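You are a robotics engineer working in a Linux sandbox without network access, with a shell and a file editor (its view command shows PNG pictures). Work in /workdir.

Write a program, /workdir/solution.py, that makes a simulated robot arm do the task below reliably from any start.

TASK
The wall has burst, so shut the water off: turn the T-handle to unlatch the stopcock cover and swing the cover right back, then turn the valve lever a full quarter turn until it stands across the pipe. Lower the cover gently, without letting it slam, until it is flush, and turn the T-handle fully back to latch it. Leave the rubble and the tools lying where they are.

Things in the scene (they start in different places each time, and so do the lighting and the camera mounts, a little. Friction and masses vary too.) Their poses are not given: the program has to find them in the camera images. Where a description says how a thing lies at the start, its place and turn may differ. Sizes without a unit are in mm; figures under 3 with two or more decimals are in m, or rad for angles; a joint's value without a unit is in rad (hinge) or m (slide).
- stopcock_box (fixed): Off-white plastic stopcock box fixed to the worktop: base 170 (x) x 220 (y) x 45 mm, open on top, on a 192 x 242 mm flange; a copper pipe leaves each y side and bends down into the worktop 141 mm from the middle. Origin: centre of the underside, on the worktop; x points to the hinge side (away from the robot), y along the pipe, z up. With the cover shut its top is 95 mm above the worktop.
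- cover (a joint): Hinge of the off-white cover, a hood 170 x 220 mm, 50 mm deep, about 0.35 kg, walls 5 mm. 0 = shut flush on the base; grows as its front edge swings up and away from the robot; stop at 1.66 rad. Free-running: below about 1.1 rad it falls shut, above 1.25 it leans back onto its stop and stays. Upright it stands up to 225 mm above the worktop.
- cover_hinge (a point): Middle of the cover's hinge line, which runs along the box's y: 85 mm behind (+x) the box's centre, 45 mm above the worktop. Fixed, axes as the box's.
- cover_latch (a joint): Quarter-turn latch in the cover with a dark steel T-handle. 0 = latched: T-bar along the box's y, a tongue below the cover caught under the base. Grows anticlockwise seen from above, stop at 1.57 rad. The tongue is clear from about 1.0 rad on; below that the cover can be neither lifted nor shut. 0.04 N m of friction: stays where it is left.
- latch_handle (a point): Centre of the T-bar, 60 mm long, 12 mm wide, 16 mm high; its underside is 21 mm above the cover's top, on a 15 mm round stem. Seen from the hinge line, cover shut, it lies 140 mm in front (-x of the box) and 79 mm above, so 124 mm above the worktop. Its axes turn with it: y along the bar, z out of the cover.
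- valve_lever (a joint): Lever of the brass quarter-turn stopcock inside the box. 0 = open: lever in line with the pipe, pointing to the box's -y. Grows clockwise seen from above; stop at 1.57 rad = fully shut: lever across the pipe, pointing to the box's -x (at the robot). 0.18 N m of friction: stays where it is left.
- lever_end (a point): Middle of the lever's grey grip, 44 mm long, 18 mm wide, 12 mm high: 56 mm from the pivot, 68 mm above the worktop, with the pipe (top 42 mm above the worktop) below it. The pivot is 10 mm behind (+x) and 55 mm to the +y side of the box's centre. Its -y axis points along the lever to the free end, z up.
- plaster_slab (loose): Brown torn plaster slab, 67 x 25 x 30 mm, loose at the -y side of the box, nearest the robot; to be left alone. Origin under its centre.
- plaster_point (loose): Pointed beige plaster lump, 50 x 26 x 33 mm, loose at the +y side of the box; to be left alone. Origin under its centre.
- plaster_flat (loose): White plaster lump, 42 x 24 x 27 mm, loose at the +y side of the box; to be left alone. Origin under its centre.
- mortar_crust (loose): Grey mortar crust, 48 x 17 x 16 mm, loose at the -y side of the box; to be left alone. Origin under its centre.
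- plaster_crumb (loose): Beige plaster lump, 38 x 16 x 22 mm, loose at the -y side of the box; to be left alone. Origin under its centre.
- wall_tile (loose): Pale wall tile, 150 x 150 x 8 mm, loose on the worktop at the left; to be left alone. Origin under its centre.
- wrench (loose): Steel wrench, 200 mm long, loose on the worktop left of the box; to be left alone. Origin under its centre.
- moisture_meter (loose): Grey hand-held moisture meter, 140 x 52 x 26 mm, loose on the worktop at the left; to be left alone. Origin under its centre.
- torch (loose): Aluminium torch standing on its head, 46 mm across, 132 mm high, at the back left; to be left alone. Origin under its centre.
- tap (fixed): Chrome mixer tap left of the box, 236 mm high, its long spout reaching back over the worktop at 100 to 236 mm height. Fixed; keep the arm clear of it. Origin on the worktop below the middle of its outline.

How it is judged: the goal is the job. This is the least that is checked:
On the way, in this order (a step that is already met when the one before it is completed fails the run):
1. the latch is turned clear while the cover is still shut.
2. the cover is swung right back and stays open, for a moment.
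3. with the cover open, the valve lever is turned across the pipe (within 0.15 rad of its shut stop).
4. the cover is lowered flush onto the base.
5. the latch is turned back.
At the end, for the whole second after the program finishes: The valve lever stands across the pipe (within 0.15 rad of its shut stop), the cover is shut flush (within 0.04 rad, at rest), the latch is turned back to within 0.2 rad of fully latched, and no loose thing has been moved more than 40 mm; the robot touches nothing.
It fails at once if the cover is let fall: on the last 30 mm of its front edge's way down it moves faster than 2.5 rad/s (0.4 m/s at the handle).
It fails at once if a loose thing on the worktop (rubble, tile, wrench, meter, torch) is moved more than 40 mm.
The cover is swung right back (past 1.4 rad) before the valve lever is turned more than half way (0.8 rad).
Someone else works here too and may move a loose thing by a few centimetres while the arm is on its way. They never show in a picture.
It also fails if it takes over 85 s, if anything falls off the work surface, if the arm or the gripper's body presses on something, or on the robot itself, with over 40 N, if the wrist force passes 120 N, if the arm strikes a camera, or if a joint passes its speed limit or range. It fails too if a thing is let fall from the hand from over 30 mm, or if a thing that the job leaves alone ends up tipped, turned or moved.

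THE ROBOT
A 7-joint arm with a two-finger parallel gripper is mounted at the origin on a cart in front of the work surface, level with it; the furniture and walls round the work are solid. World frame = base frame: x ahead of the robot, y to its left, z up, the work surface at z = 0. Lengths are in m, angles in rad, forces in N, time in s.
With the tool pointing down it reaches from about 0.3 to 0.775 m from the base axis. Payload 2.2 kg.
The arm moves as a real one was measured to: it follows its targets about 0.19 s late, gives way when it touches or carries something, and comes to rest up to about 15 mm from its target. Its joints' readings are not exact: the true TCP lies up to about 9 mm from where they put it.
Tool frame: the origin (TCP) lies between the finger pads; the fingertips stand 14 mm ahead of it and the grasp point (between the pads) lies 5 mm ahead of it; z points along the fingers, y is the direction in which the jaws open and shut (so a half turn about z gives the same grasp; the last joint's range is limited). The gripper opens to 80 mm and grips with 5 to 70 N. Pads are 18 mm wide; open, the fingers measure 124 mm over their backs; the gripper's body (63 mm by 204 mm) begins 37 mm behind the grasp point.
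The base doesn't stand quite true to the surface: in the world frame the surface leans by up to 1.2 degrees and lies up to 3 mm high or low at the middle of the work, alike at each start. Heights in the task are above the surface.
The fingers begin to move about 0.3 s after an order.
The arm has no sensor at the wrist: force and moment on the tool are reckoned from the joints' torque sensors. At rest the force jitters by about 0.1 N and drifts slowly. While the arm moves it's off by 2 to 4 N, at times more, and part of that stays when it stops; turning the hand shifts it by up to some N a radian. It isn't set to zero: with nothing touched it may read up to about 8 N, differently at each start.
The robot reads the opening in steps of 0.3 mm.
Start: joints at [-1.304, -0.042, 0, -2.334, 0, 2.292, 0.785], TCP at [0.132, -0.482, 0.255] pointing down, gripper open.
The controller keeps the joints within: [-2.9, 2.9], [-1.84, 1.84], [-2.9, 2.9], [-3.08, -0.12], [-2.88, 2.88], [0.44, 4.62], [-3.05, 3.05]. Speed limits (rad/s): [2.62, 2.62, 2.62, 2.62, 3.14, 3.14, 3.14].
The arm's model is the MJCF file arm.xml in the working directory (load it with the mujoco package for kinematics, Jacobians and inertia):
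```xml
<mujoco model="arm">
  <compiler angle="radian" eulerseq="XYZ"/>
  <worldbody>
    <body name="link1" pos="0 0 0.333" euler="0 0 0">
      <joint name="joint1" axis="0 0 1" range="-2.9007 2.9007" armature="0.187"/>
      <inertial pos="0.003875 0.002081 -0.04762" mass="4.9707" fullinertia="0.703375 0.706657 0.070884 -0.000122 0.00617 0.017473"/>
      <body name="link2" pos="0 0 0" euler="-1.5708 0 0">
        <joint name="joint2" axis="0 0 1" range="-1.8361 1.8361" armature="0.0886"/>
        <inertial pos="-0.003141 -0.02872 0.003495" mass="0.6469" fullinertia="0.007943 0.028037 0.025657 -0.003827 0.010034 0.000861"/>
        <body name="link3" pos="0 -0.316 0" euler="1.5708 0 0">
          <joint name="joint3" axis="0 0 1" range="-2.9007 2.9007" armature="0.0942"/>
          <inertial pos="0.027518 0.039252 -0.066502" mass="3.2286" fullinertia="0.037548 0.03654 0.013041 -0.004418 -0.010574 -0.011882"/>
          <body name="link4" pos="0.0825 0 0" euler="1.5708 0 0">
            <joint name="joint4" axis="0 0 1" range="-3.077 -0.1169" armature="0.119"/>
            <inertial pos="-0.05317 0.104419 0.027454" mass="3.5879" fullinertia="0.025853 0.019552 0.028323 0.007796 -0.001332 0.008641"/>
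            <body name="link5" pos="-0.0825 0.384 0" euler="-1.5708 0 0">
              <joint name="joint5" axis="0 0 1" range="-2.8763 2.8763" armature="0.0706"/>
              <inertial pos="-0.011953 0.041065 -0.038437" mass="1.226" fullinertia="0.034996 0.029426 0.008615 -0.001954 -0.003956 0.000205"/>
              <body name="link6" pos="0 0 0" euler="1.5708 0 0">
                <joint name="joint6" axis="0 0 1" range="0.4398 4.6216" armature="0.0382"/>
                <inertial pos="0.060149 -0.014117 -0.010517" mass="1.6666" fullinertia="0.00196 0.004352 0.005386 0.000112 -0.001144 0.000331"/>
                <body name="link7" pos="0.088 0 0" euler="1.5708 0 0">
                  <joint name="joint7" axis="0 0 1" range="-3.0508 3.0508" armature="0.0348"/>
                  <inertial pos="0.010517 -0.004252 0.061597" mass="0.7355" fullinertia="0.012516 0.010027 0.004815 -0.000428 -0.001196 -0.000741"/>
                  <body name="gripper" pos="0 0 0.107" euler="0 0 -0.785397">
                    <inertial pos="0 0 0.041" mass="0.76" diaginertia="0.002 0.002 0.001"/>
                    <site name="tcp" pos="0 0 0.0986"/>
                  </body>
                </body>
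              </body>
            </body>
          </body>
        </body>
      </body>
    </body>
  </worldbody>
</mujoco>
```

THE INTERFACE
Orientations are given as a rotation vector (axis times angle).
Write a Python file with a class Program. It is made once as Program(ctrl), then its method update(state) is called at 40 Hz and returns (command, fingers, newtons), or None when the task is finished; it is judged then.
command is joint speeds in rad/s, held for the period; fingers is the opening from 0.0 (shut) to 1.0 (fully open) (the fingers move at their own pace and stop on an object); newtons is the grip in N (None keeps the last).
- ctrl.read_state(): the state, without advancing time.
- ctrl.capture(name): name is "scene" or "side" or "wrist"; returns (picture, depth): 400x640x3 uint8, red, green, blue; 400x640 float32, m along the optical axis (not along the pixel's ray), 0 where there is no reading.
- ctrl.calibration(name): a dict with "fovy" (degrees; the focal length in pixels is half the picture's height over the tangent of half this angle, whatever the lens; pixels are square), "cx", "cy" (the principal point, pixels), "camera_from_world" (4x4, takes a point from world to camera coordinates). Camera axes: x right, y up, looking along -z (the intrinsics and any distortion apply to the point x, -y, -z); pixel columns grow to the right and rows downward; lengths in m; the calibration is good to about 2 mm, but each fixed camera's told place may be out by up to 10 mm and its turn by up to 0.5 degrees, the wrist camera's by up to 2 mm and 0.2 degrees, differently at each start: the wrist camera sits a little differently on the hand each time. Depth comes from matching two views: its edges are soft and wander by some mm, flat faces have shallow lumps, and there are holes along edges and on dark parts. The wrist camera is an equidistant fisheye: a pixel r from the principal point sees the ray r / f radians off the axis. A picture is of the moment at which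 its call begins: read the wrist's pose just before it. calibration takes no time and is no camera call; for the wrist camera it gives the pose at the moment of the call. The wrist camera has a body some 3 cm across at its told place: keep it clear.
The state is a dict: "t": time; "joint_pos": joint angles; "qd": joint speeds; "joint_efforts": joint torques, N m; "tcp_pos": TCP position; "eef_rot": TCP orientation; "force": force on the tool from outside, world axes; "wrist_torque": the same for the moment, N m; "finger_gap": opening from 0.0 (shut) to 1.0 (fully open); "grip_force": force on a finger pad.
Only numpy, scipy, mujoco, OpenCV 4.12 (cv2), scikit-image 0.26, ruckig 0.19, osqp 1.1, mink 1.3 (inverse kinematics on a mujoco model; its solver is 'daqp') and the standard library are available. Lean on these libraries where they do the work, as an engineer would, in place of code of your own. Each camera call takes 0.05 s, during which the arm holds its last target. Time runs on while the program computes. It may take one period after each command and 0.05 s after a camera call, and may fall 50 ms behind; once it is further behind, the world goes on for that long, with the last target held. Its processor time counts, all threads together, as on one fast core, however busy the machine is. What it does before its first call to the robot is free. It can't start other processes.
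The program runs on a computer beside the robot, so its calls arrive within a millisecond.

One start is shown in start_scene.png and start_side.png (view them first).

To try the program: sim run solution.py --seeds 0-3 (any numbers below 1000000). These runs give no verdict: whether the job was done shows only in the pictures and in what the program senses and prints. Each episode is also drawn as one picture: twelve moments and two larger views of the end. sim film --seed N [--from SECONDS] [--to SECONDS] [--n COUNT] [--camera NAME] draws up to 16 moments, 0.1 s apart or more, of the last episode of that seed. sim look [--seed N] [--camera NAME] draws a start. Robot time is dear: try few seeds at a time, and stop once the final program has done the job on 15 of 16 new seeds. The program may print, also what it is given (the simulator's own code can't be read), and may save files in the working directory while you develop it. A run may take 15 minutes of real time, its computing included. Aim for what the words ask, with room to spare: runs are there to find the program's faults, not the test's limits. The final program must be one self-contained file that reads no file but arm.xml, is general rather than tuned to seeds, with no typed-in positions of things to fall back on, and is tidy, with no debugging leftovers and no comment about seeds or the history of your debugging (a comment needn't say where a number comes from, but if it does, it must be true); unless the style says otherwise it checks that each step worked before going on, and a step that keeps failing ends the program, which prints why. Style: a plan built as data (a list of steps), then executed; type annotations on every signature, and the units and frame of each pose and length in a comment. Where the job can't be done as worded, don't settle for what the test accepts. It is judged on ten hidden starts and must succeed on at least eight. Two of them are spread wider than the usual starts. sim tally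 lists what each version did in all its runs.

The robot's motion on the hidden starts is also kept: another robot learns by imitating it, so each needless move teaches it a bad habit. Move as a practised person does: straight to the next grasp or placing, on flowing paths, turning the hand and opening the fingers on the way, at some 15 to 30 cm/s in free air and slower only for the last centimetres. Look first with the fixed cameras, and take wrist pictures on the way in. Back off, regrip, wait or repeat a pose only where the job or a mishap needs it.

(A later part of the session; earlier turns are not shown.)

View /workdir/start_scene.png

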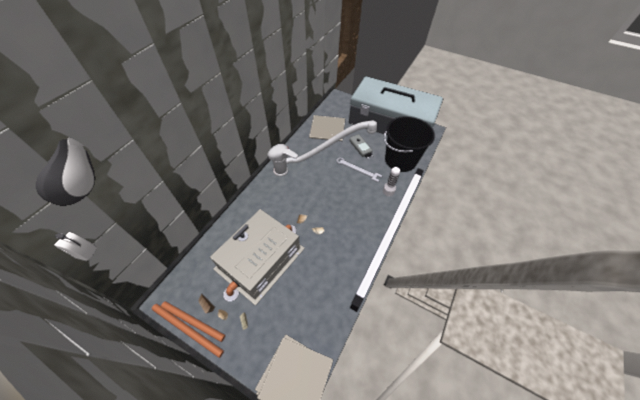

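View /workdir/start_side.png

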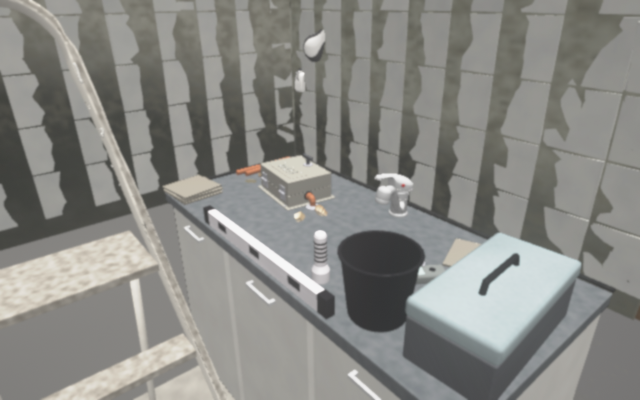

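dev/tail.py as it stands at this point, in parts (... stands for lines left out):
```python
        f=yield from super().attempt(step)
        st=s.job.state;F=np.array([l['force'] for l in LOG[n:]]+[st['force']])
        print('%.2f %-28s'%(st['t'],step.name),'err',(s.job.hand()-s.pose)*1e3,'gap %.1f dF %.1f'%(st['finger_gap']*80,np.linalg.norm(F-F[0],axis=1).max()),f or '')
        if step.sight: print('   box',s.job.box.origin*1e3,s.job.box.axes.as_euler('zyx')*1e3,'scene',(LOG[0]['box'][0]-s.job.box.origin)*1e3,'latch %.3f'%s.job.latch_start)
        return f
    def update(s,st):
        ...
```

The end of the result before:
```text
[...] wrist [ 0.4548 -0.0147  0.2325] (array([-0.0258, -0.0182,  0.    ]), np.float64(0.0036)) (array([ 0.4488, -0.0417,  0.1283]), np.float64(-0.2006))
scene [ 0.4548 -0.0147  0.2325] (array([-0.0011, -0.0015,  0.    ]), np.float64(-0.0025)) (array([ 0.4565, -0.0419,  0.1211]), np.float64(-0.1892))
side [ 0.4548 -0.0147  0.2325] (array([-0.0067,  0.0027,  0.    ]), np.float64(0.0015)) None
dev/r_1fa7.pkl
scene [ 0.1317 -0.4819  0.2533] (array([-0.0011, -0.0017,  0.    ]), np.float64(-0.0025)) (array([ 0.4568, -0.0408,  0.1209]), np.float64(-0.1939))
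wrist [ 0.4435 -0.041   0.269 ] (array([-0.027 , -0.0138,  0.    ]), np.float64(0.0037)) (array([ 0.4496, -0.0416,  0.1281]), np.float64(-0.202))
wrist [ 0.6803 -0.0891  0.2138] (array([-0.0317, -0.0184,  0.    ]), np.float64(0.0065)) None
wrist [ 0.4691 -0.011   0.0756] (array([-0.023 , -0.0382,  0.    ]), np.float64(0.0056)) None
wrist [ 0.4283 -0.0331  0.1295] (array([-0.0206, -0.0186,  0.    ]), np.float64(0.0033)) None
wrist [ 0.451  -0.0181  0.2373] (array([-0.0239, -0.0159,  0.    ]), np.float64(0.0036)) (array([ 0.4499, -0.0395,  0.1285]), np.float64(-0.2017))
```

```bash
cd /workdir; sed -n '1,/runs.append/p' dev/ident.py > dev/id2.py; cat >> dev/id2.py <<'E'
from scipy.optimize import least_squares
def JM(q):
    d.qpos[:]=q;mujoco.mj_forward(m,d);J=np.zeros((6,7));mujoco.mj_jacSite(m,d,J[:3],J[3:],0);M=np.zeros((7,7))
    for i in range(7): mujoco.mj_mulM(m,d,M[i],np.eye(7)[i])
    return J,M
segs=[]
for T,Q,V,tau,g,tc,cc,fr in runs:
    J,M=map(np.array,zip(*[JM(q) for q in Q]));C=np.array([dyn(q,v,0*v)[0] for q,v in zip(Q,V)])
    i=0
    while i+80<len(T):
        if fr[i:i+80].all(): k=slice(i,i+80);segs.append((T[k],Q[k],V[k],J[k],M[k],C[k],tc,cc));i+=25 if not fr.all() else 60
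        else: i+=1
T,Q,V,J,M,C=[np.array([s[i] for s in segs]) for i in range(6)]
def sim(x):
    Kq,Dq,f=np.exp(x[:21]).reshape(3,7);kx,kr,dx,dr=x[21:25]*[400,15,37,2];dl,tf,pay=x[25:28]*[.05,.05,1]
    K=np.diag(Kq)+np.einsum('stai,a,staj->stij',J,np.repeat([kx,kr],3),J);D=np.diag(Dq)+np.einsum('stai,a,staj->stij',J,np.repeat([dx,dr],3),J)
    n=3;h=.025/n
    from scipy.signal import lfilter
    U=np.array([[np.interp(s[0][0]+np.arange(-60,80*n)*h+h/2-dl,s[6],s[7][:,j]) for j in range(7)] for s in segs]).transpose(0,2,1)
    a=h/(h+abs(tf));U=(lfilter([a],[1,a-1],U-U[:,:1],axis=1)+U[:,:1])[:,60:]
    q=Q[:,0].copy();v=V[:,0].copy();out=[]
    for i in range(80):
        out.append(q.copy())
        for k in range(n):
            r=np.einsum('sij,sj->si',M[:,i],v)/h+np.einsum('sij,sj->si',K[:,i],U[:,i*n+k]-q)-C[:,i]+J[:,i,2]*pay+x[28:35]
            w=abs(v)+.01
            for _ in range(3):
                v=np.linalg.solve(M[:,i]/h+D[:,i]+np.eye(7)*(f/w)[:,None],r[...,None])[...,0];w=abs(v)+.0005
            q+=v*h
    return np.array(out).transpose(1,0,2)-Q
x0=np.r_[np.log([40,30,50,25,35,25,10,4,6,5,5,3,2,1,.8,.8,.6,.8,.5,.5,.3]),1,1,1,1,.5,.5,0,np.zeros(7)]
print(len(segs),sim(x0).std((0,1)))
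r=least_squares(lambda x:np.r_[sim(x).ravel(),.01*(x-x0)],x0,max_nfev=25,diff_step=None);x=r.x
print(sim(x).std((0,1)),abs(np.einsum('stai,sti->sta',J,sim(x))).max((0,1)));print(np.exp(x[:21]).reshape(3,7),x[21:25]*[400,15,37,2],x[25:28]*[.05,.05,1],x[28:]);np.save('dev/x.npy',x)
E
time python dev/id2.py
```

```text
20 [0.0077 0.0094 0.0022 0.0083 0.0051 0.0107 0.0111]
[0.0014 0.0017 0.0007 0.0016 0.0006 0.0023 0.0018] [0.0026 0.003  0.0023 0.0039 0.0071 0.008 ]
[[42.1303 41.6562 35.2668 25.765  44.7981 34.7129 19.9828]
 [ 5.2123  8.3824  2.7297  5.2837  3.8638  2.8957  2.28  ]
 [ 0.7088  0.9556  0.9085  0.6364  1.2991  1.2344  0.6065]] [341.8836  27.4307  29.1323   3.5598] [ 0.0708  0.0031 -2.0536] [-0.3314 -0.0027 -0.2808  0.4662  0.1598  0.2037  0.2276]

real	0m16.825s
user	0m24.249s
sys	0m0.359s
```

```bash
cd /workdir; sed -i 's/+x\[28:35\]/+0*x[28:35]/' dev/id2.py; python dev/id2.py; python - <<'E'
import sys; sys.path.insert(0,'dev')
from view import *
log,pics=pickle.load(open('dev/r_1fa7.pkl','rb'));n,st,cal,rgb,dep=pics[2]
P=((cloud(cal,dep,True)-log[-1]['box'][0])@log[-1]['box'][1])[dep>0]
a=P[(P[:,0]<.095)&(P[:,2]>.18)&(P[:,2]<.2)];print(np.percentile(a,[0.5,50,99.5],axis=0))
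a=P[(P[:,0]<.16)&(P[:,2]>.205)&(P[:,2]<.222)];print(np.percentile(a,[0.5,50,99.5],axis=0))
E
```

```text
20 [0.0077 0.0094 0.0022 0.0083 0.0051 0.0107 0.0111]
[0.0014 0.0024 0.0009 0.0028 0.0007 0.0023 0.0023] [0.0065 0.0031 0.0062 0.0059 0.0133 0.008 ]
[[29.9101 21.1178 47.4886 35.0092 53.0802 33.1747 28.435 ]
 [ 3.7222  5.8777  2.8228  6.5359  4.8612  2.6007  3.2097]
 [ 0.8719  0.7998  1.0767  0.6646  1.2967  1.3397  1.0735]] [485.1737  35.5773  47.2392   4.7769] [ 0.071   0.0019 -2.8096] [0. 0. 0. 0. 0. 0. 0.]
[[ 0.08194182 -0.0233676   0.18061378]
 [ 0.0862056  -0.00323931  0.18661717]
 [ 0.09490133  0.00441123  0.18866756]]
[[ 0.10346841 -0.10145072  0.20627038]
 [ 0.12427375  0.00804197  0.20942105]
 [ 0.15024273  0.105441    0.21223459]]
```

```bash
cd /workdir; cat > dev/ed.py <<'E'
s=open('solution.py').read()
def rep(a,b):
    global s
    assert s.count(a)==1,(s.count(a),a)
    s=s.replace(a,b)
def between(a,b,new):
    global s
    i=s.index(a);j=s.index(b,i) if b else len(s);s=s[:i]+new+s[j:]
def save(): open('solution.py','w').write(s)
E
cat > dev/e1.py <<'E'
from ed import *
rep("from scipy.spatial","from scipy.signal import savgol_coeffs\nfrom scipy.spatial")
rep("LAG = 0.19                                  # s, by which the arm trails its targets\n","")
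between("TRIM_GAIN, TRIM_LEAK","# How the job",'''JOINT_SPEED = 2.2                           # rad/s, most that is ordered

# The arm's response to its targets: springs and dampers at the joints and at the tool.
JOINT_SPRING = np.diag([42, 42, 35, 26, 45, 35, 20])            # N m/rad
JOINT_DAMPER = np.diag([5.2, 8.4, 2.7, 5.3, 3.9, 2.9, 2.3])     # N m s/rad
TOOL_SPRING = np.diag([340, 340, 340, 27, 27, 27])              # N/m, N m/rad
TOOL_DAMPER = np.diag([29, 29, 29, 3.6, 3.6, 3.6])              # N s/m, N m s/rad
FRICTION = np.array([0.7, 0.95, 0.9, 0.65, 1.3, 1.2, 0.6])      # N m
DEAD_TIME = 0.075                                               # s
TRIM_GAIN, TRIM_LEAK = 1.8, 0.2             # 1/s: leaky integrator for what this model misses
WINDOW = 7                                  # periods over which the reference is smoothed
LAG = DEAD_TIME + (WINDOW // 2 + 1) * PERIOD    # s, by which the hand trails the pose aimed at

''')
rep("[0.0, 0.018, -0.001]","[0.0, 0.019, -0.001]")
rep("[-0.009, 0.012, 0.003]","[-0.009, 0.013, 0.003]")
between("def latch_angle","def lever_angle",'''def bar_top(points: Array) -> Array:
    """The T-bar's top in a cloud (m, box frame) of the shut box, as offsets (m) from BAR."""
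    offset = points - BAR
    return offset[(np.hypot(offset[:, 0], offset[:, 1]) < 0.04) & (abs(offset[:, 2] - 0.007) < 0.006)]


def latch_angle(points: Array) -> float:
    """The latch's angle (rad) in a cloud (m, box frame) of the shut box; NaN if unseen."""
    bar = bar_top(points)
    if len(bar) < 30:
        return np.nan
    along = np.linalg.eigh(np.cov(bar[:, :2].T))[1][:, 1]
    return float((np.arctan2(-along[0], along[1]) + QUARTER / 2) % np.pi - QUARTER / 2)


def bar_shift(points: Array, latch: float) -> Optional[Array]:
    """How far (m, box axes) the T-bar, turned by latch (rad), lies beside BAR in such a cloud."""
    bar = bar_top(points) @ turn("z", latch).as_matrix()        # m, T-bar's axes
    if len(bar) < 30:
        return None
    bar = bar[abs(bar[:, 0] - np.median(bar[:, 0])) < 0.75 * BAR_WIDTH]
    low, high = np.percentile(bar, [1, 99], axis=0)
    if abs(high[1] - low[1] - BAR_LENGTH) > 0.008:
        return None
    return turn("z", latch).apply((low + high) / 2 * [1, 1, 0])


''')
rep("BAR_WIDTH = 0.012                           # m","BAR_WIDTH, BAR_LENGTH = 0.012, 0.060        # m")
between("class Arm:","# --------------------------------------------------------------------------------------- the job",'''class Arm:
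    """Turns tool targets into joint speeds, leading the springy arm so that it keeps to the path."""

    def __init__(self, joints: Array) -> None:
        """joints: the angles (rad) at which the arm rests."""
        self.model = mujoco.MjModel.from_xml_path("arm.xml")
        self.model.opt.gravity[:] = 0                           # the controller bears the weight
        self.data = mujoco.MjData(self.model)
        self.reference = mink.Configuration(self.model, joints)
        self.tool = mink.FrameTask("tcp", "site", position_cost=1.0, orientation_cost=0.3)
        self.elbow_up = mink.PostureTask(self.model, cost=[0, 0, 0.01, 0, 0, 0, 0])
        self.elbow_up.set_target(np.zeros(7))
        self.limits = [mink.ConfigurationLimit(self.model, min_distance_from_limits=0.1)]
        self.smoother = np.array([savgol_coeffs(WINDOW, 2, deriv=order, delta=PERIOD, use="dot")
                                  for order in range(3)])
        self.recent = deque([joints] * WINDOW, maxlen=WINDOW)   # rad, reference joint angles
        late = round(DEAD_TIME / PERIOD) + 1
        self.due = deque([joints] * late, maxlen=late)          # rad, smoothed ones still to come
        self.trim = np.zeros(7)                                 # rad
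        self.ordered = joints.copy()                            # rad, the joints' targets

    def follow(self, target: mink.SE3, joints: Array, yielding: bool) -> Array:
        """Joint speeds (rad/s) for one period towards the target (tool frame in the world).

        joints are the measured angles (rad). A yielding arm doesn't fight being held off its path.
        """
        self.tool.set_target(target)
        for _ in range(2):
            change = mink.solve_ik(self.reference, [self.tool, self.elbow_up], 1.0, "daqp",
                                   damping=1e-4, limits=self.limits)
            self.reference.integrate_inplace(change, 1.0)
        self.recent.append(self.reference.q)
        angles, rates, accelerations = self.smoother @ np.array(self.recent)
        if not yielding:
            self.trim += (TRIM_GAIN * (self.due[0] - joints) - TRIM_LEAK * self.trim) * PERIOD
        self.due.append(angles)
        speeds = (angles + self.lead(angles, rates, accelerations) + self.trim - self.ordered) / PERIOD
        speeds /= max(1.0, np.max(abs(speeds)) / JOINT_SPEED)
        self.ordered += speeds * PERIOD
        return speeds

    def lead(self, angles: Array, rates: Array, accelerations: Array) -> Array:
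        """How far (rad) the targets must run ahead for this motion (rad, rad/s, rad/s^2)."""
        self.data.qpos[:], self.data.qvel[:], self.data.qacc[:] = angles, rates, accelerations
        mujoco.mj_inverse(self.model, self.data)
        jacobian = np.zeros((6, 7))
        mujoco.mj_jacSite(self.model, self.data, jacobian[:3], jacobian[3:], self.model.site("tcp").id)
        damper = JOINT_DAMPER + jacobian.T @ TOOL_DAMPER @ jacobian
        torques = self.data.qfrc_inverse + damper @ rates + FRICTION * np.tanh(rates / 0.04)  # N m
        return np.linalg.solve(JOINT_SPRING + jacobian.T @ TOOL_SPRING @ jacobian, torques)


''')
rep("def sight_handle(self)","def sight_box(self)")
rep('''        return None

    # Hand poses.''','''        return None

    def sight_bar(self) -> Fault:
        """Refines the box's place from close by; if a finger hides the T-bar, the place stands."""
        shift = bar_shift(self.cloud(), self.latch_start)
        if shift is not None:
            self.box = Frame(self.box.to_world(shift), self.box.axes)
        return None

    # Hand poses.''')
between("    def measure(","    # Finding",'''    def cloud(self) -> Array:
        """Points (m, box frame) from a new wrist picture."""
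        return box_points(self.cameras["wrist"].look(), self.box)

''')
for n in ('open_cover_angle','lever_angle','shut_cover_angle'): rep(f"self.measure({n})",f"{n}(self.cloud())")
rep('''        points = box_points(self.cameras["wrist"].look(), self.box)''','        points = self.cloud()')
rep("self.swing(now, COVER_STOP - 0.01)","self.swing(now, COVER_STOP)")
rep("        return over_cover(now, self.on_lever(PUSH_START))",'''        goal = self.on_lever(PUSH_START)
        return [at_height(now, OVER_COVER), at_height((now + goal) / 2, OVER_COVER),
                at_height(goal, OVER_COVER) - STAND_OFF, at_height(goal, 0.12), goal]''')
rep("past_stop = 0.06 *","past_stop = 0.10 *")
between("        off_lever =","    def lower_cover",'''        goal = self.on_bar(QUARTER, COVER_STOP)
        return [now + OFF_LEVER, at_height(now + OFF_LEVER, 0.18),
                at_height((now + goal) / 2, OVER_COVER) - STAND_OFF, at_height(goal, OVER_COVER),
                at_height(goal, 0.24), goal]

''')
between("def over_cover","@dataclass(frozen=True)\nclass Step","")
rep("AJAR, SHUT =","""STAND_OFF = np.array([0.02, 0, 0, 0, 0])    # hand pose offset: room for the latch's tongue
OFF_LEVER = np.array([0, -0.012, 0.008, 0, 0])  # hand pose offset: leaves the lever's flank
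AJAR, SHUT =""")
rep("self.swing(now, -0.01 * (1 + self.retries))","self.swing(now, -past_stop)")
rep("        return self.swing(now, -past_stop)","        past_stop = 0.025 * (1 + self.retries)                  # rad, taken up by the arm's give\n        return self.swing(now, -past_stop)")
between("@dataclass(frozen=True)\nclass Step",None,'''Check = Callable[[Job], Fault]


@dataclass(frozen=True)
class Step:
    """One entry of the plan. Without a path the hand stays put and only the fingers move."""
    name: str
    opening: float                                  # m, ordered once the hand is under way
    path: Optional[Callable[[Job, Array], list[Array]]] = None
    speed: float = 0.26                             # m/s
    gentle: float = 0.0                             # m at the path's end that are taken slowly
    yielding: bool = False                          # the mechanism guides the hand
    sights: tuple[tuple[float, Check], ...] = ()    # pictures on the way, at m from the path's end
    within: float = np.inf                          # m from the path's end that count as arrived
    until: Optional[Check] = None                   # is awaited on arrival
    verify: Optional[Check] = None                  # is then checked in a picture
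    remedy: tuple["Step", ...] = ()                 # comes before another try


LET_GO = Step("let go", AJAR, yielding=True, until=Job.released)
BACK_OFF = Step("back off", AJAR, Job.withdraw, within=0.01)
REACH_HANDLE = Step("reach the T-handle", AJAR, Job.to_handle, speed=0.32, gentle=0.03,
                    sights=((0.11, Job.sight_box), (0.035, Job.sight_bar)), within=0.005,
                    remedy=(BACK_OFF,))

PLAN = [
    REACH_HANDLE,
    Step("pinch the T-bar", SHUT, until=Job.holding, remedy=(LET_GO, BACK_OFF, REACH_HANDLE)),
    Step("unlatch", SHUT, Job.unlatch, speed=0.24, yielding=True, until=Job.unlatched),
    Step("swing the cover back", SHUT, Job.raise_cover, speed=0.18, gentle=0.015, yielding=True,
         within=0.02, until=Job.holding),
    Step("leave the cover on its stop", AJAR, yielding=True, until=Job.released,
         verify=Job.cover_open),
    Step("reach behind the lever", SHUT, Job.to_lever, gentle=0.015, within=0.006),
    Step("shut the valve", SHUT, Job.push_lever, speed=0.12, gentle=0.02, verify=Job.valve_shut),
    Step("reach the raised T-handle", AJAR, Job.to_raised_handle, gentle=0.02, within=0.005),
    Step("pinch the raised T-bar", SHUT, until=Job.holding, remedy=(LET_GO,)),
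    Step("lower the cover", SHUT, Job.lower_cover, speed=0.18, gentle=0.03, yielding=True,
         until=Job.holding, verify=Job.cover_flush),
    Step("latch", SHUT, Job.latch, speed=0.24, yielding=True, until=Job.handle_back),
    LET_GO,
    Step("withdraw", AJAR, Job.withdraw, within=0.01, verify=Job.latched),
]


class Program:
    """Executes PLAN."""

    def __init__(self, ctrl: Any) -> None:
        cv2.setNumThreads(1)
        self.job = Job(ctrl)
        self.arm = Arm(np.array(self.job.state["joint_pos"]))
        self.pose = np.zeros(5)     # the hand pose last aimed at
        self.opening = STROKE       # m
        self.script = self.run()

    def update(self, state: State) -> Optional[tuple[Array, float, float]]:
        self.job.state = state
        speeds = next(self.script, None)
        return None if speeds is None else (speeds, self.opening / STROKE, GRIP)

    def run(self) -> Generator[Array, None, None]:
        fault = self.job.survey()
        if not fault:
            self.pose = self.job.hand()
            fault = yield from self.execute(PLAN)
        print(f"Gave up: {fault}." if fault else "The water is off and the cover is latched.")

    def execute(self, plan: Sequence[Step]) -> Motion:
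        for step in plan:
            for retries in range(TRIES):
                self.job.retries = retries
                fault = yield from self.attempt(step)
                if not fault:
                    break
                if retries == TRIES - 1:
                    return f"'{step.name}' failed {TRIES} times: {fault}"
                print(f"Trying '{step.name}' again: {fault}.")
                if fault := (yield from self.execute(step.remedy)):
                    return fault
        return None

    def attempt(self, step: Step) -> Motion:
        """One try at a step: its motion, then its checks."""
        job = self.job
        if step.path and (fault := (yield from self.travel(step))):
            return fault
        self.opening = step.opening
        # A picture only tells how the step ended once the arm has caught up with its target.
        earliest = job.state["t"] + (LAG if step.verify else 0.0)           # s
        while True:
            miss = np.linalg.norm(job.hand()[:3] - self.pose[:3])           # m
            fault = f"the hand is {miss * 1000:.0f} mm off" if miss > step.within else None
            fault = fault or (step.until(job) if step.until else None)
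            if job.state["t"] >= earliest + (PATIENCE if fault else 0.0):
                return fault or (step.verify(job) if step.verify else None)
            target = tool_target(job.box, self.pose)
            yield self.arm.follow(target, job.state["joint_pos"], step.yielding)

    def travel(self, step: Step) -> Motion:
        """Runs along the step's path, easing into a corrected one after each picture."""
        job, start = self.job, self.pose
        path = old_path = spline(np.array([start, *step.path(job, start)]))
        old_box, sights, eased = job.box, deque(step.sights), 1.0
        rest_force = np.array(job.state["force"])                           # N, world axes
        for progress in pace(path, step.speed, step.gentle):
            if np.linalg.norm(job.state["force"] - rest_force) > FORCE_LIMIT:
                self.pose = job.hand()
                return "something holds the hand back"
            left = np.linalg.norm(self.pose[:3] - path(1.0)[:3])            # m
            if sights and left < sights[0][0] and eased >= 1.0:
                old_box, old_path, eased = job.box, path, 0.0
                if fault := sights.popleft()[1](job):
                    return fault
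                path = spline(np.array([start, *step.path(job, start)]))
            self.pose = path(progress)
            target = tool_target(job.box, self.pose)
            eased += PERIOD / BLEND
            if eased < 1.0:
                share = eased * eased * (3 - 2 * eased)
                target = tool_target(old_box, old_path(progress)).interpolate(target, share)
            if np.linalg.norm(self.pose[:3] - start[:3]) > UNDER_WAY:
                self.opening = step.opening
            yield self.arm.follow(target, job.state["joint_pos"], step.yielding)
        return None
''')
rep("Generator, Optional","Generator, Optional, Sequence")
rep("BLEND = 0.45 ","UNDER_WAY = 0.03                            # m from a path's start: the fingers are clear to move\nBLEND = 0.40 ")
save()
E
python dev/e1.py; sed -i 's/if step.sight:/if step.sights:/' dev/tail.py; sed -i 's/-.19,t+.025/-.15,t+.025/' dev/tr.py
cat >> dev/tail.py <<'E'
_bs=bar_shift
def bar_shift(p,l):
    r=_bs(p,l);print('   shift',None if r is None else r*1e3,'at',LOG[-1]['hand']*1e3);return r
E
cat solution.py dev/tail.py > dev/dbg.py; sim run dev/dbg.py --seeds 0-1 | tee dev/out.txt; python dev/tr.py $(grep -o '/workdir/dev/r_.....pkl' dev/out.txt | tail -1) 7
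```

```text
seed 0: ran (22.65 s, 0.05 s of it while the program computed)
  peaks (forces smoothed over 0.04 s; joint_speed as a share of its limit): {'wrist_N': 13.86, 'joint_speed': 0.54}
  printed:
       shift [0.7 3.5 0. ] at [ -57.    18.   180.3 1623.    -7. ]
    3.90 reach the T-handle           err [ 1.5  1.6  3.5 -5.6 -0.6] gap 39.9 dF 11.7 
       box [594.7 -58.4   7. ] [-59.9 -12.3 -28. ] scene [-7.7  4.4  5.9] latch 0.068
    4.53 pinch the T-bar              err [ 0.6  1.9  0.1 -5.1 -2.8] gap 12.4 dF 14.0 
          latch 1.558
    5.97 unlatch                      err [ -1.5   1.6  -0.1 -13.1  -4.9] gap 11.8 dF 18.2 
    8.20 swing the cover back         err [-5.2  0.5  3.  -0.8 -5.5] gap 11.8 dF 9.8 
          cover 1.670
    8.62 leave the cover on its stop  err [-3.1  0.4  1.7 -0.9 -3.5] gap 20.4 dF 2.2 
    10.90 reach behind the lever       err [-0.9  0.9  2.  -4.8 -0.4] gap 0.6 dF 5.7 
          lever 1.626
    12.47 shut the valve               err [-1.9 -4.4 -0.4 -0.3 -7.7] gap 0.6 dF 8.8 
    14.90 reach the raised T-handle    err [0.4 1.4 2.9 2.  1.1] gap 39.9 dF 9.8 
    15.55 pinch the raised T-bar       err [ 0.3  0.5  0.7 -0.4 -0. ] gap 11.8 dF 3.9 
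          cover -0.005
    18.18 lower the cover              err [-1.5  1.2  3.2 -4.4 -0.6] gap 11.8 dF 26.4 
          latch 0.000
    19.73 latch                        err [-1.1  3.9  3.5  9.2  7.1] gap 11.8 dF 9.6 
    20.15 let go                       err [-1.4  2.8  2.9  1.6  5.8] gap 20.4 dF 4.5 
          cover -0.000
          latch -0.003
    21.25 withdraw                     err [ 1.3 -2.2 -0.3 -4.3 -0.8] gap 39.9 dF 4.1 
    The water is off and the cover is latched.
    /workdir/dev/r_c8f5.pkl late [(0.0, 0.075), (2.75, 0.075), (3.2, 0.075), (8.62, 0.075), (12.47, 0.075), (18.18, 0.075)]
seed 1: ran (22.52 s, 0.05 s of it while the program computed)
  peaks (forces smoothed over 0.04 s; joint_speed as a share of its limit): {'wrist_N': 17.67, 'joint_speed': 0.54}
  printed:
       shift [-0.5  3.3  0. ] at [ -50.    19.   175.7 1581.1   -8.7]
    3.83 reach the T-handle           err [ 1.8  0.6  3.2 -2.5 -0.7] gap 39.9 dF 9.7 
       box [505.5 -52.5   5.1] [-202.1  -13.9  -26.6] scene [ 4.9  0.4 -7.9] latch 0.025
    4.47 pinch the T-bar              err [ 1.2  0.7  0.3 -2.2 -2.8] gap 11.8 dF 3.7 
          latch 1.554
    5.95 unlatch                      err [  1.6   1.4   0.2 -16.8   0.4] gap 11.8 dF 5.8 
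    8.18 swing the cover back         err [-5.5 -1.5  2.4 -5.4 -2.2] gap 11.8 dF 9.7 
          cover 1.690
    8.60 leave the cover on its stop  err [-3.6 -1.3  1.3 -5.4 -1.2] gap 20.4 dF 2.3 
    10.88 reach behind the lever       err [-0.5  1.   2.4  1.1 -0.1] gap 0.6 dF 4.6 
          lever 1.593
    12.43 shut the valve               err [ 0.8 -4.8 -0.  -2.2  0.9] gap 0.6 dF 10.2 
    14.88 reach the raised T-handle    err [0.  0.5 2.2 1.1 1.3] gap 39.9 dF 11.0 
    15.50 pinch the raised T-bar       err [ 0.1 -0.4  0.9 -0.   0.5] gap 12.1 dF 6.2 
          cover -0.001
    18.10 lower the cover              err [-2.7  0.9  2.8  0.4 -3.9] gap 11.8 dF 26.0 
          latch 0.000
    19.65 latch                        err [0.7 6.9 3.  7.7 9.5] gap 11.8 dF 10.0 
    20.07 let go                       err [ 0.8  4.9  2.5 -3.3  8.4] gap 20.4 dF 4.9 
          cover 0.001
          latch 0.005
    21.18 withdraw                     err [  0.6  -3.1   0.4 -10.4  -1.2] gap 39.9 dF 3.8 
    The water is off and the cover is latched.
    /workdir/dev/r_093f.pkl late [(0.05, 0.075), (2.65, 0.075), (3.1, 0.075), (8.6, 0.075), (12.43, 0.075), (18.1, 0.075)]
seed 0 drawn, picture: /workdir/pics/film_9_0.png
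seed 1 drawn, picture: /workdir/pics/film_9_1.png
2 run
 0.05 reach the  [-283.4 -497.8  251.1] e [  -0.0   -0.0   -0.0   -0.1   -0.0] F [   0.0    0.0    0.0] [0 0 0 0 0 0 0]
 0.28 reach the  [-283.6 -497.4  250.6] e [  -0.2    0.3   -0.5   -0.3   -0.5] F [  -0.1    0.8    0.1] [0 0 0 0 0 0 0]
 0.45 reach the  [-281.4 -492.0  248.9] e [  -0.1    0.9   -2.5   -0.8   -2.7] F [  -0.5   -0.2    0.7] [ 0 -1  0  0  0  1  0]
 0.62 reach the  [-271.8 -471.8  250.0] e [   0.7    1.3   -2.9    1.2   -3.7] F [   0.5   -0.8    0.7] [ 0 -3  0  0 -1  2  0]
 0.80 reach the  [-256.3 -436.9  254.1] e [   0.6    0.9   -1.4    2.2   -3.0] F [   0.1   -0.2   -0.7] [-2 -4  1 -1 -1  4  0]
 0.97 reach the  [-238.1 -396.3  258.8] e [   0.4   -0.2    0.4    2.8    0.7] F [   0.8    1.7    0.9] [-3 -5  2 -2 -1  5  0]
 1.15 reach the  [-219.5 -355.4  261.9] e [   0.6   -1.0    0.6    2.5    5.3] F [   0.5    2.2   -1.4] [-4 -4  3 -2 -1  3  1]
 1.32 reach the  [-201.2 -313.7  263.8] e [   0.4   -1.0   -0.1    1.7    5.1] F [   1.2    2.4    0.1] [-5 -4  4 -1 -1  1  2]
 1.50 reach the  [-182.9 -271.9  266.0] e [   0.3   -1.0   -0.4    0.8    3.4] F [   0.3    3.7   -0.4] [-5 -4  5 -1  0  0  2]
 1.68 reach the  [-164.2 -230.3  268.2] e [   0.5   -1.1   -0.4    0.3    2.3] F [   0.3    4.4   -0.1] [-6 -5  6  0  0 -2  3]
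 1.85 reach the  [-145.6 -188.4  269.3] e [   0.6   -1.1   -1.2    0.0    3.3] F [  -0.5    4.9   -0.2] [-6 -5  7  0  0 -4  3]
 2.02 reach the  [-127.2 -146.4  270.5] e [   0.5   -0.8   -1.5    0.0    4.5] F [  -0.0    5.5    0.0] [-7 -6  8  0  1 -7  3]
 2.20 reach the  [-108.7 -104.5  271.0] e [   0.6   -0.7   -1.9    0.1    2.5] F [  -1.1    4.8   -0.4] [ -7  -7   9   1   1 -10   3]
 2.38 reach the  [ -90.6  -62.6  270.6] e [   0.2   -0.5   -2.1    0.2   -1.5] F [  -2.8    6.5    0.4] [ -7  -8   9   1   2 -11   2]
 2.55 reach the  [ -72.8  -20.8  268.2] e [  -0.4   -0.4   -1.8    0.3   -6.1] F [  -2.8    5.8    0.8] [ -7  -9  10   1   2 -11   2]
 2.77 reach the  [ -47.0   17.0  230.1] e [   8.0   -2.0   -7.6    1.2  -26.5] F [  -3.8    8.3    1.6] [ -8 -14  10   2   2 -15   4]
 2.95 reach the  [ -48.4   17.6  190.9] e [   7.1   -1.4  -10.4  -18.7  -25.5] F [  -4.2    5.7    1.2] [ -6 -21   9   3   2 -19   8]
 3.17 reach the  [ -51.7   16.0  167.2] e [   3.7   -3.0    5.3   -8.7    1.3] F [  -3.3    6.4    1.6] [ -4 -21   8   1   2 -16   8]
 3.35 reach the  [ -53.4   16.0  157.1] e [   2.0   -3.0    4.3   -5.1    3.6] F [  -4.6    6.3    1.2] [ -3 -18   6   0   3 -14   5]
 3.52 reach the  [ -53.2   17.5  146.7] e [   2.2   -1.5    4.4   -4.2    2.1] F [  -2.2    7.6    0.7] [ -1 -15   5  -1   3 -10   4]
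 3.70 reach the  [ -53.4   19.2  134.2] e [   2.0    0.2    2.4   -3.0    0.3] F [  -3.8    6.2   -0.4] [  0 -13   3  -3   2  -7   3]
 3.88 pinch the  [ -53.7   19.7  124.4] e [   1.7    0.7    0.9   -2.4   -1.0] F [  -4.3    6.8    0.7] [  1 -13   2  -5   0  -5   4]
 4.05 pinch the  [ -54.1   19.7  123.4] e [   1.3    0.7    0.4   -2.3   -2.5] F [  -3.7    6.6    2.0] [  2 -13   0  -7  -1  -3   5]
 4.22 pinch the  [ -54.1   19.7  123.4] e [   1.3    0.7    0.4   -2.3   -2.5] F [  -3.7    6.7    1.3] [  3 -13   0  -8  -3  -1   5]
 4.40 pinch the  [ -54.2   19.7  123.4] e [   1.3    0.7    0.4   -2.3   -2.6] F [  -4.0    6.7    1.4] [  4 -14  -2 -10  -5   0   6]
 4.58 unlatch    [ -54.3   19.7  123.3] e [   1.2    0.7    0.3   -2.2   -2.8] F [  -3.5    5.9    1.9] [  4 -14  -2 -10  -5   0   6]
 4.75 unlatch    [ -54.4   19.7  123.3] e [   1.2    0.7    0.3   -4.0   -3.0] F [  -4.1    6.8    3.7] [  4 -14  -2 -10  -5   0   6]
 4.92 unlatch    [ -56.6   19.5  123.3] e [   1.2    0.7    0.3   -5.4   -1.2] F [  -2.6    6.5    0.5] [  4 -14  -2 -10  -5   0   6]
 5.10 unlatch    [ -61.1   18.4  123.3] e [   1.2    0.9    0.3   -4.3    3.2] F [  -0.4    5.0    1.1] [  4 -14  -2 -10  -5   0   6]
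 5.28 unlatch    [ -65.6   15.8  123.3] e [   1.2    0.9    0.3   -1.1    3.9] F [  -1.5    4.0   -0.2] [  4 -14  -2 -10  -5   0   6]
 5.45 unlatch    [ -69.1   12.0  123.3] e [   1.3    1.0    0.3   -0.6    3.2] F [  -3.3    2.6    0.4] [  4 -14  -2 -10  -5   0   6]
 5.62 unlatch    [ -71.4    7.4  123.3] e [   1.4    1.1    0.3   -1.3    1.6] F [  -4.9    2.2    0.8] [  4 -14  -2 -10  -5   0   6]
 5.80 unlatch    [ -72.4    3.2  123.2] e [   1.5    1.2    0.2   -2.9    0.6] F [  -5.1    0.8    1.3] [  4 -14  -2 -10  -5   0   6]
 5.97 swing the  [ -72.4    1.3  123.2] e [   1.6    1.2    0.2   -4.1    0.4] F [  -8.2    1.0    3.0] [  4 -14  -2 -10  -5   0   6]
 6.15 swing the  [ -72.4    1.2  123.3] e [   1.6    1.2    0.2   -4.8    0.6] F [  -6.7    1.1   -0.6] [  4 -14  -2 -10  -5   0   6]
 6.33 swing the  [ -70.0    1.1  128.0] e [  -0.3    1.1   -2.8   -5.3   -2.7] F [  -6.0    1.5   -6.5] [  4 -14  -2 -10  -5   0   6]
 6.50 swing the  [ -59.1    0.5  145.3] e [  -4.4    0.5   -8.3   -4.0  -16.0] F [  -7.0   -0.3   -4.1] [  4 -14  -2 -10  -5   0   6]
 6.67 swing the  [ -40.4   -0.3  167.5] e [  -7.1   -0.3   -9.1   -3.3  -23.6] F [  -9.1    0.2   -3.2] [  4 -14  -2 -10  -5   0   6]
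 6.85 swing the  [ -15.2   -0.9  188.7] e [  -7.2   -0.9   -6.8   -3.8  -19.5] F [  -8.9    1.3   -2.9] [  4 -14  -2 -10  -5   0   6]
 7.03 swing the  [  12.8   -1.4  204.6] e [  -7.2   -1.4   -5.0   -4.5  -17.7] F [  -8.5    0.2   -1.3] [  4 -14  -2 -10  -5   0   6]
 7.20 swing the  [  43.3   -1.7  215.2] e [  -6.9   -1.7   -3.3   -4.9  -15.7] F [  -8.8   -0.5   -0.1] [  4 -14  -2 -10  -5   0   6]
 7.38 swing the  [  75.2   -1.9  220.1] e [  -6.3   -1.9   -1.8   -4.9  -13.4] F [  -7.6   -0.3    1.1] [  4 -14  -2 -10  -5   0   6]
 7.55 swing the  [ 107.3   -1.9  219.1] e [  -5.6   -1.9   -0.6   -4.6  -11.4] F [  -8.1    0.1    0.6] [  4 -14  -2 -10  -5   0   6]
 7.72 swing the  [ 137.8   -1.8  212.8] e [  -5.1   -1.8    0.6   -4.1   -9.1] F [  -6.1    0.3    1.5] [  4 -14  -2 -10  -5   0   6]
 7.90 swing the  [ 156.7   -1.6  205.9] e [  -4.1   -1.6    1.0   -5.0   -6.1] F [  -6.8   -0.4    0.4] [  4 -14  -2 -10  -5   0   6]
 8.07 swing the  [ 166.8   -1.6  201.2] e [  -3.5   -1.6    1.1   -5.4   -3.3] F [  -7.5    1.2    1.6] [  4 -14  -2 -10  -5   0   6]
 8.25 leave the  [ 173.1   -1.5  197.8] e [  -3.6   -1.5    1.3   -5.6   -1.3] F [  -7.1    0.6    0.7] [  4 -14  -2 -10  -5   0   6]
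 8.43 leave the  [ 173.3   -1.5  197.7] e [  -3.6   -1.5    1.3   -5.6   -1.3] F [  -7.6   -0.3    0.7] [  4 -14  -2 -10  -5   0   6]
 8.60 reach behi [ 173.3   -1.3  197.7] e [  -3.6   -1.3    1.3   -5.4   -1.2] F [  -7.3    1.8    0.8] [  4 -13  -2  -9  -4   0   5]
 8.82 reach behi [ 173.3   -1.3  197.8] e [  -3.5   -1.3    1.3   -5.4   -1.1] F [  -7.5    1.7    0.7] [ 3 -9 -2 -5  2  0  0]
 9.00 reach behi [ 175.9   -1.0  204.5] e [  -0.9   -1.0    1.6   -7.2    5.1] F [  -5.9    2.0   -2.2] [ 2 -6 -2 -1  8  0 -7]
 9.18 reach behi [ 175.1   -1.1  230.8] e [   1.0   -0.8    1.4   -7.3    7.3] F [  -4.3    2.1   -2.2] [  2  -5  -2   0  12  -1 -12]
 9.35 reach behi [ 156.2   -2.0  266.5] e [   2.3   -0.1    0.2   -5.4    7.5] F [  -3.2    2.3    1.7] [  1  -5  -2   0  15  -3 -15]
 9.53 reach behi [ 112.5   -4.0  274.9] e [   1.9    1.2   -0.1   -1.1    2.3] F [  -5.2    2.9   -0.1] [  1  -6  -2  -2  16  -4 -17]
 9.70 reach behi [  66.1   -7.1  268.5] e [  -0.0    1.3   -1.9    1.3   -2.7] F [  -5.8    2.4    2.3] [  0  -7  -2  -3  14  -4 -16]
 9.88 reach behi [  36.3   -8.2  235.1] e [  -1.8    2.3   -2.2    3.8   -8.4] F [  -8.1    2.0    0.6] [  0  -8  -2  -3  10  -4 -12]
10.05 reach behi [  31.2   -8.6  190.1] e [  -2.2    2.5   -2.1    4.0   -7.6] F [  -4.8    2.4    1.3] [ 0 -8 -2 -2  6 -2 -9]
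10.22 reach behi [  33.3   -9.9  144.6] e [  -1.2    1.5   -2.2    2.4   -5.3] F [  -6.8    1.6   -0.6] [-1 -8 -2 -1  3 -2 -6]
10.40 reach behi [  35.8  -10.8  104.7] e [  -0.8    0.7   -1.4    1.1   -3.2] F [  -5.5    1.4   -0.2] [-1 -9 -2 -1  2 -1 -5]
10.57 reach behi [  37.4  -10.9   83.6] e [  -0.1    0.6   -1.0    0.6   -0.8] F [  -5.4    1.9   -0.5] [-1 -9 -3 -1  1 -1 -4]
10.75 reach behi [  37.5  -10.7   73.3] e [  -0.3    0.8   -0.4    0.9   -0.5] F [  -5.3    1.2    0.7] [  0 -10  -3  -1   0  -2  -3]
10.93 shut the v [  37.2  -10.6   66.2] e [  -0.6    0.9    0.7    1.1   -0.3] F [  -5.2    2.0   -0.6] [ 0 -9 -4  0  0 -2 -2]
11.10 shut the v [  37.1  -11.1   65.8] e [  -0.5    0.5    0.8    0.2   -1.0] F [  -4.8    2.9   -0.2] [-1 -7 -4  0 -2 -1 -1]
11.28 shut the v [  28.0  -13.8   64.7] e [   1.3    0.3   -0.3    1.0    3.5] F [  -4.3    1.0   -0.4] [-1 -7 -4  0 -4 -1  0]
11.45 shut the v [  11.6  -13.7   64.7] e [   5.6   -0.5   -0.3   -1.6   12.5] F [  -0.2    0.6   -1.0] [-1 -9 -3 -2 -3 -4  0]
11.62 shut the v [  -5.4   -8.3   64.9] e [   7.7   -3.5   -0.1   -4.3   12.7] F [  -0.9   -1.6   -1.6] [  0 -13  -3  -7  -1  -7  -1]
11.80 shut the v [ -21.7    3.5   65.1] e [   5.9   -6.3    0.1   -5.8    6.3] F [  -3.1   -2.2   -0.5] [  2 -15  -1 -11   1  -8  -1]
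11.97 shut the v [ -30.1   14.8   65.2] e [   3.5   -6.3    0.2   -5.1    2.8] F [  -3.8   -3.1    2.0] [  5 -16   0 -14   2  -8   0]
12.15 shut the v [ -34.6   25.3   65.1] e [   2.0   -5.9    0.1   -2.1    1.9] F [  -5.8   -3.9    3.4] [  5 -16   3 -15   4  -7   0]
12.32 shut the v [ -36.8   33.6   65.0] e [   0.8   -4.9    0.0   -1.4    1.1] F [  -5.0   -3.2    1.6] [  5 -16   6 -14   5  -7   1]
12.55 reach the  [ -36.8   33.8   65.0] e [   0.8   -4.8   -0.0   -2.2    0.9] F [  -4.5   -4.5    1.8] [  4 -15   9 -13   5  -7   3]
12.72 reach the  [ -37.0   33.7   65.3] e [   0.7   -4.2   -0.2   -3.1    0.7] F [  -4.1   -2.8   -1.0] [  3 -14  13 -13   4  -7   5]
12.90 reach the  [ -40.0   35.7   76.4] e [  -2.6    3.9   -2.0   -0.6   -7.4] F [  -2.2   -1.9   -8.9] [  3 -14  12 -12   3  -6   5]
13.07 reach the  [ -38.7   34.5  110.4] e [  -3.8    7.2   -2.9    4.0   -8.4] F [  -6.3    2.2   -2.7] [  2 -15   9 -11   2  -5   2]
13.25 reach the  [ -30.0   31.7  156.8] e [  -3.4    6.0   -1.0    4.3   -6.6] F [  -5.3    3.9   -0.3] [  1 -15   4 -10   1  -4   0]
13.43 reach the  [ -12.3   28.5  200.4] e [  -3.1    4.2    0.8    2.6   -4.7] F [  -6.1    2.4   -1.2] [  1 -13   1  -8   0  -2   0]
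13.60 reach the  [  16.3   24.8  235.6] e [  -2.8    3.3    0.8    1.4   -4.2] F [  -6.8    2.4   -0.0] [  1 -11  -1  -7  -2   0  -1]
13.78 reach the  [  54.9   18.5  259.2] e [  -1.7    1.2   -0.1    0.2   -3.7] F [  -6.0    1.9   -0.5] [ 2 -9 -4 -5 -2  0 -1]
13.95 reach the  [  99.3   11.1  269.7] e [  -0.6   -0.3   -1.2   -0.1   -3.1] F [  -7.2    2.2    0.8] [ 4 -8 -6 -5 -2  1 -1]
14.12 reach the  [ 144.3    4.0  267.5] e [  -0.2   -0.9   -2.2    0.6   -2.4] F [  -7.2    2.0    1.7] [ 6 -9 -7 -4 -1  1 -2]
14.30 reach the  [ 173.8    0.6  244.3] e [  -0.4    0.2   -0.5    1.5    1.3] F [  -4.5    0.8   -0.4] [ 7 -9 -8 -3  0  0 -3]
14.47 reach the  [ 177.3    1.5  222.6] e [   0.6    1.4    0.7    2.3    3.6] F [  -5.6    1.6    0.5] [ 6 -8 -9 -2  3  0 -4]
14.65 reach the  [ 177.0    1.2  211.3] e [   0.2    1.2    0.4    1.9    2.4] F [  -5.6    2.3    1.8] [ 6 -8 -9 -2  5  0 -5]
14.82 reach the  [ 176.8    0.6  200.8] e [  -0.0    0.6    0.3    1.3    1.4] F [  -5.2    2.6    1.4] [ 5 -7 -9 -2  6 -1 -6]
15.00 pinch the  [ 176.8    0.3  197.2] e [  -0.0    0.3    0.8    0.9    0.4] F [  -6.1    2.0    1.8] [ 5 -7 -9 -2  8  0 -7]
15.18 pinch the  [ 176.8    0.2  197.2] e [  -0.0    0.2    0.8    0.8    0.3] F [  -6.1    1.5    1.7] [ 4 -6 -9 -2 10  0 -8]
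15.35 pinch the  [ 176.8    0.2  197.2] e [  -0.0    0.2    0.8    0.7    0.3] F [  -6.0    1.6    1.0] [ 4 -6 -8 -2 11  0 -9]
15.53 lower the  [ 177.0   -1.2  197.4] e [   0.1   -1.2    1.0   -1.4    0.6] F [  -8.5    2.5    3.6] [  3  -5  -8  -2  12   0 -10]
15.70 lower the  [ 176.9   -1.3  197.5] e [   0.2   -1.3    1.1   -2.4    0.7] F [  -6.8    1.7    0.8] [  3  -5  -8  -2  12   0 -10]
15.88 lower the  [ 172.2   -1.5  200.4] e [   3.2   -1.5   -0.4   -1.8    8.9] F [  -2.7    1.0   -1.4] [  3  -5  -8  -2  12   0 -10]
16.05 lower the  [ 151.2   -2.0  210.3] e [   7.1   -2.0   -1.5    0.8   18.5] F [  -1.8    2.6    0.1] [  3  -5  -8  -2  12   0 -10]
16.23 lower the  [ 120.6   -2.2  219.7] e [   7.0   -2.2    0.0    2.2   18.3] F [  -2.1    1.6    0.5] [  3  -5  -8  -2  12   0 -10]
16.40 lower the  [  88.1   -2.2  223.5] e [   5.8   -2.2    1.5    1.6   17.2] F [  -3.5    1.1    1.9] [  3  -5  -8  -2  12   0 -10]
16.57 lower the  [  55.6   -2.1  221.3] e [   4.7   -2.1    2.7    0.9   15.8] F [  -3.8    1.8    3.6] [  3  -5  -8  -2  12   0 -10]
16.75 lower the  [  24.0   -1.9  213.3] e [   3.3   -1.9    3.5    0.3   13.4] F [  -5.0    1.9    3.8] [  3  -5  -8  -2  12   0 -10]
16.93 lower the  [  -6.1   -1.5  199.5] e [   1.3   -1.5    3.6   -0.1    9.5] F [  -6.7    2.1    4.8] [  3  -5  -8  -2  12   0 -10]
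17.10 lower the  [ -33.8   -0.9  179.8] e [  -1.1   -0.9    2.7   -0.6    4.0] F [  -8.4    3.0    4.3] [  3  -5  -8  -2  12   0 -10]
17.27 lower the  [ -55.7   -0.2  157.4] e [  -3.0   -0.2    1.2   -0.8   -1.3] F [  -8.0    2.5    3.1] [  3  -5  -8  -2  12   0 -10]
17.45 lower the  [ -66.0    0.2  143.5] e [  -4.7    0.2   -1.1    0.9   -5.2] F [  -8.4    4.4    2.8] [  3  -5  -8  -2  12   0 -10]
17.62 lower the  [ -72.0    0.5  133.9] e [  -5.2    0.5   -1.8    1.2   -6.8] F [  -8.8    4.7    2.2] [  3  -5  -8  -2  12   0 -10]
17.80 lower the  [ -77.2    0.7  124.5] e [  -5.2    0.7   -2.1    0.6   -7.6] F [  -8.7    5.0    3.9] [  3  -5  -8  -2  12   0 -10]
17.98 lower the  [ -78.6    0.9  121.8] e [  -2.9    0.9    2.5    0.3   -3.9] F [ -10.1    3.1    7.3] [  3  -5  -8  -2  12   0 -10]
18.20 latch      [ -78.6    0.9  121.8] e [  -2.7    0.9    2.8    0.4   -3.9] F [ -10.1    3.0    7.8] [  3  -5  -8  -2  12   0 -10]
18.38 latch      [ -78.6    1.0  121.8] e [  -2.8    1.0    2.8   -2.0   -3.9] F [ -10.2    4.0    7.7] [  3  -5  -8  -2  12   0 -10]
18.55 latch      [ -78.5    3.0  121.9] e [  -4.4    1.5    2.9   -5.5   -3.5] F [  -7.9    2.7    3.4] [  3  -5  -8  -2  12   0 -10]
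18.73 latch      [ -77.5    8.3  122.0] e [  -4.4    2.8    3.0   -5.9   -2.4] F [  -8.4    3.1    2.8] [  3  -5  -8  -2  12   0 -10]
18.90 latch      [ -74.6   14.6  122.0] e [  -3.6    4.4    3.0   -8.7    0.1] F [  -9.1    5.2    4.3] [  3  -5  -8  -2  12   0 -10]
19.07 latch      [ -70.2   19.8  122.1] e [  -2.6    5.6    3.1   -9.6    2.6] F [  -8.8    7.4    3.6] [  3  -5  -8  -2  12   0 -10]
19.25 latch      [ -64.4   23.5  122.1] e [  -1.2    6.4    3.1   -9.7    4.2] F [  -7.6   10.2    2.9] [  3  -5  -8  -2  12   0 -10]
19.43 latch      [ -58.2   25.5  122.0] e [   0.2    6.8    3.0   -8.1    6.6] F [  -7.0   10.9    3.1] [  3  -5  -8  -2  12   0 -10]
19.60 latch      [ -54.2   25.9  122.0] e [   1.1    7.0    3.0   -7.8    9.3] F [  -4.4    8.7    2.2] [  3  -5  -8  -2  12   0 -10]
19.77 let go     [ -53.9   25.9  122.0] e [   0.7    6.9    3.0    1.0    9.5] F [  -5.8    8.0    2.6] [  3  -5  -8  -2  12   0 -10]
19.95 let go     [ -53.9   25.9  122.0] e [   0.7    6.9    3.0    1.0    9.5] F [  -5.7    7.9    2.7] [  3  -5  -8  -2  12   0 -10]
20.12 withdraw   [ -53.7   22.8  121.2] e [   0.9    3.8    2.2   -5.8    7.9] F [  -4.3    7.2    0.1] [ 1 -4 -7 -2  9  0 -9]
20.30 withdraw   [ -53.6   20.8  120.9] e [   1.0    1.8    1.5  -10.0    6.8] F [  -4.0    6.7   -0.8] [ 0 -3 -6 -1  1 -2 -6]
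20.48 withdraw   [ -55.1   20.1  129.4] e [  -0.4    1.1   -1.5  -10.4   -0.5] F [  -2.6    5.7   -2.2] [-2 -3 -4 -1 -5 -4 -3]
20.65 withdraw   [ -54.6   18.7  159.9] e [   0.1   -0.3   -2.8   -9.2   -3.3] F [  -2.6    5.8   -0.6] [ -4  -5  -3   0 -10  -6  -2]
20.82 withdraw   [ -53.5   17.0  197.4] e [   1.1   -2.0   -1.5   -9.3   -3.4] F [  -3.9    6.2   -0.3] [ -3  -7  -1  -1 -12  -6  -1]
21.00 withdraw   [ -53.8   16.0  218.0] e [   0.8   -3.0    0.2  -10.6   -2.3] F [  -2.5    6.7   -0.1] [ -2  -8   0  -2 -13  -5  -1]
21.18 withdraw   [ -54.0   15.9  220.4] e [   0.6   -3.1    0.4  -10.4   -1.2] F [  -2.2    5.2   -1.1] [ -1  -7   0  -2 -13  -5  -1]
```

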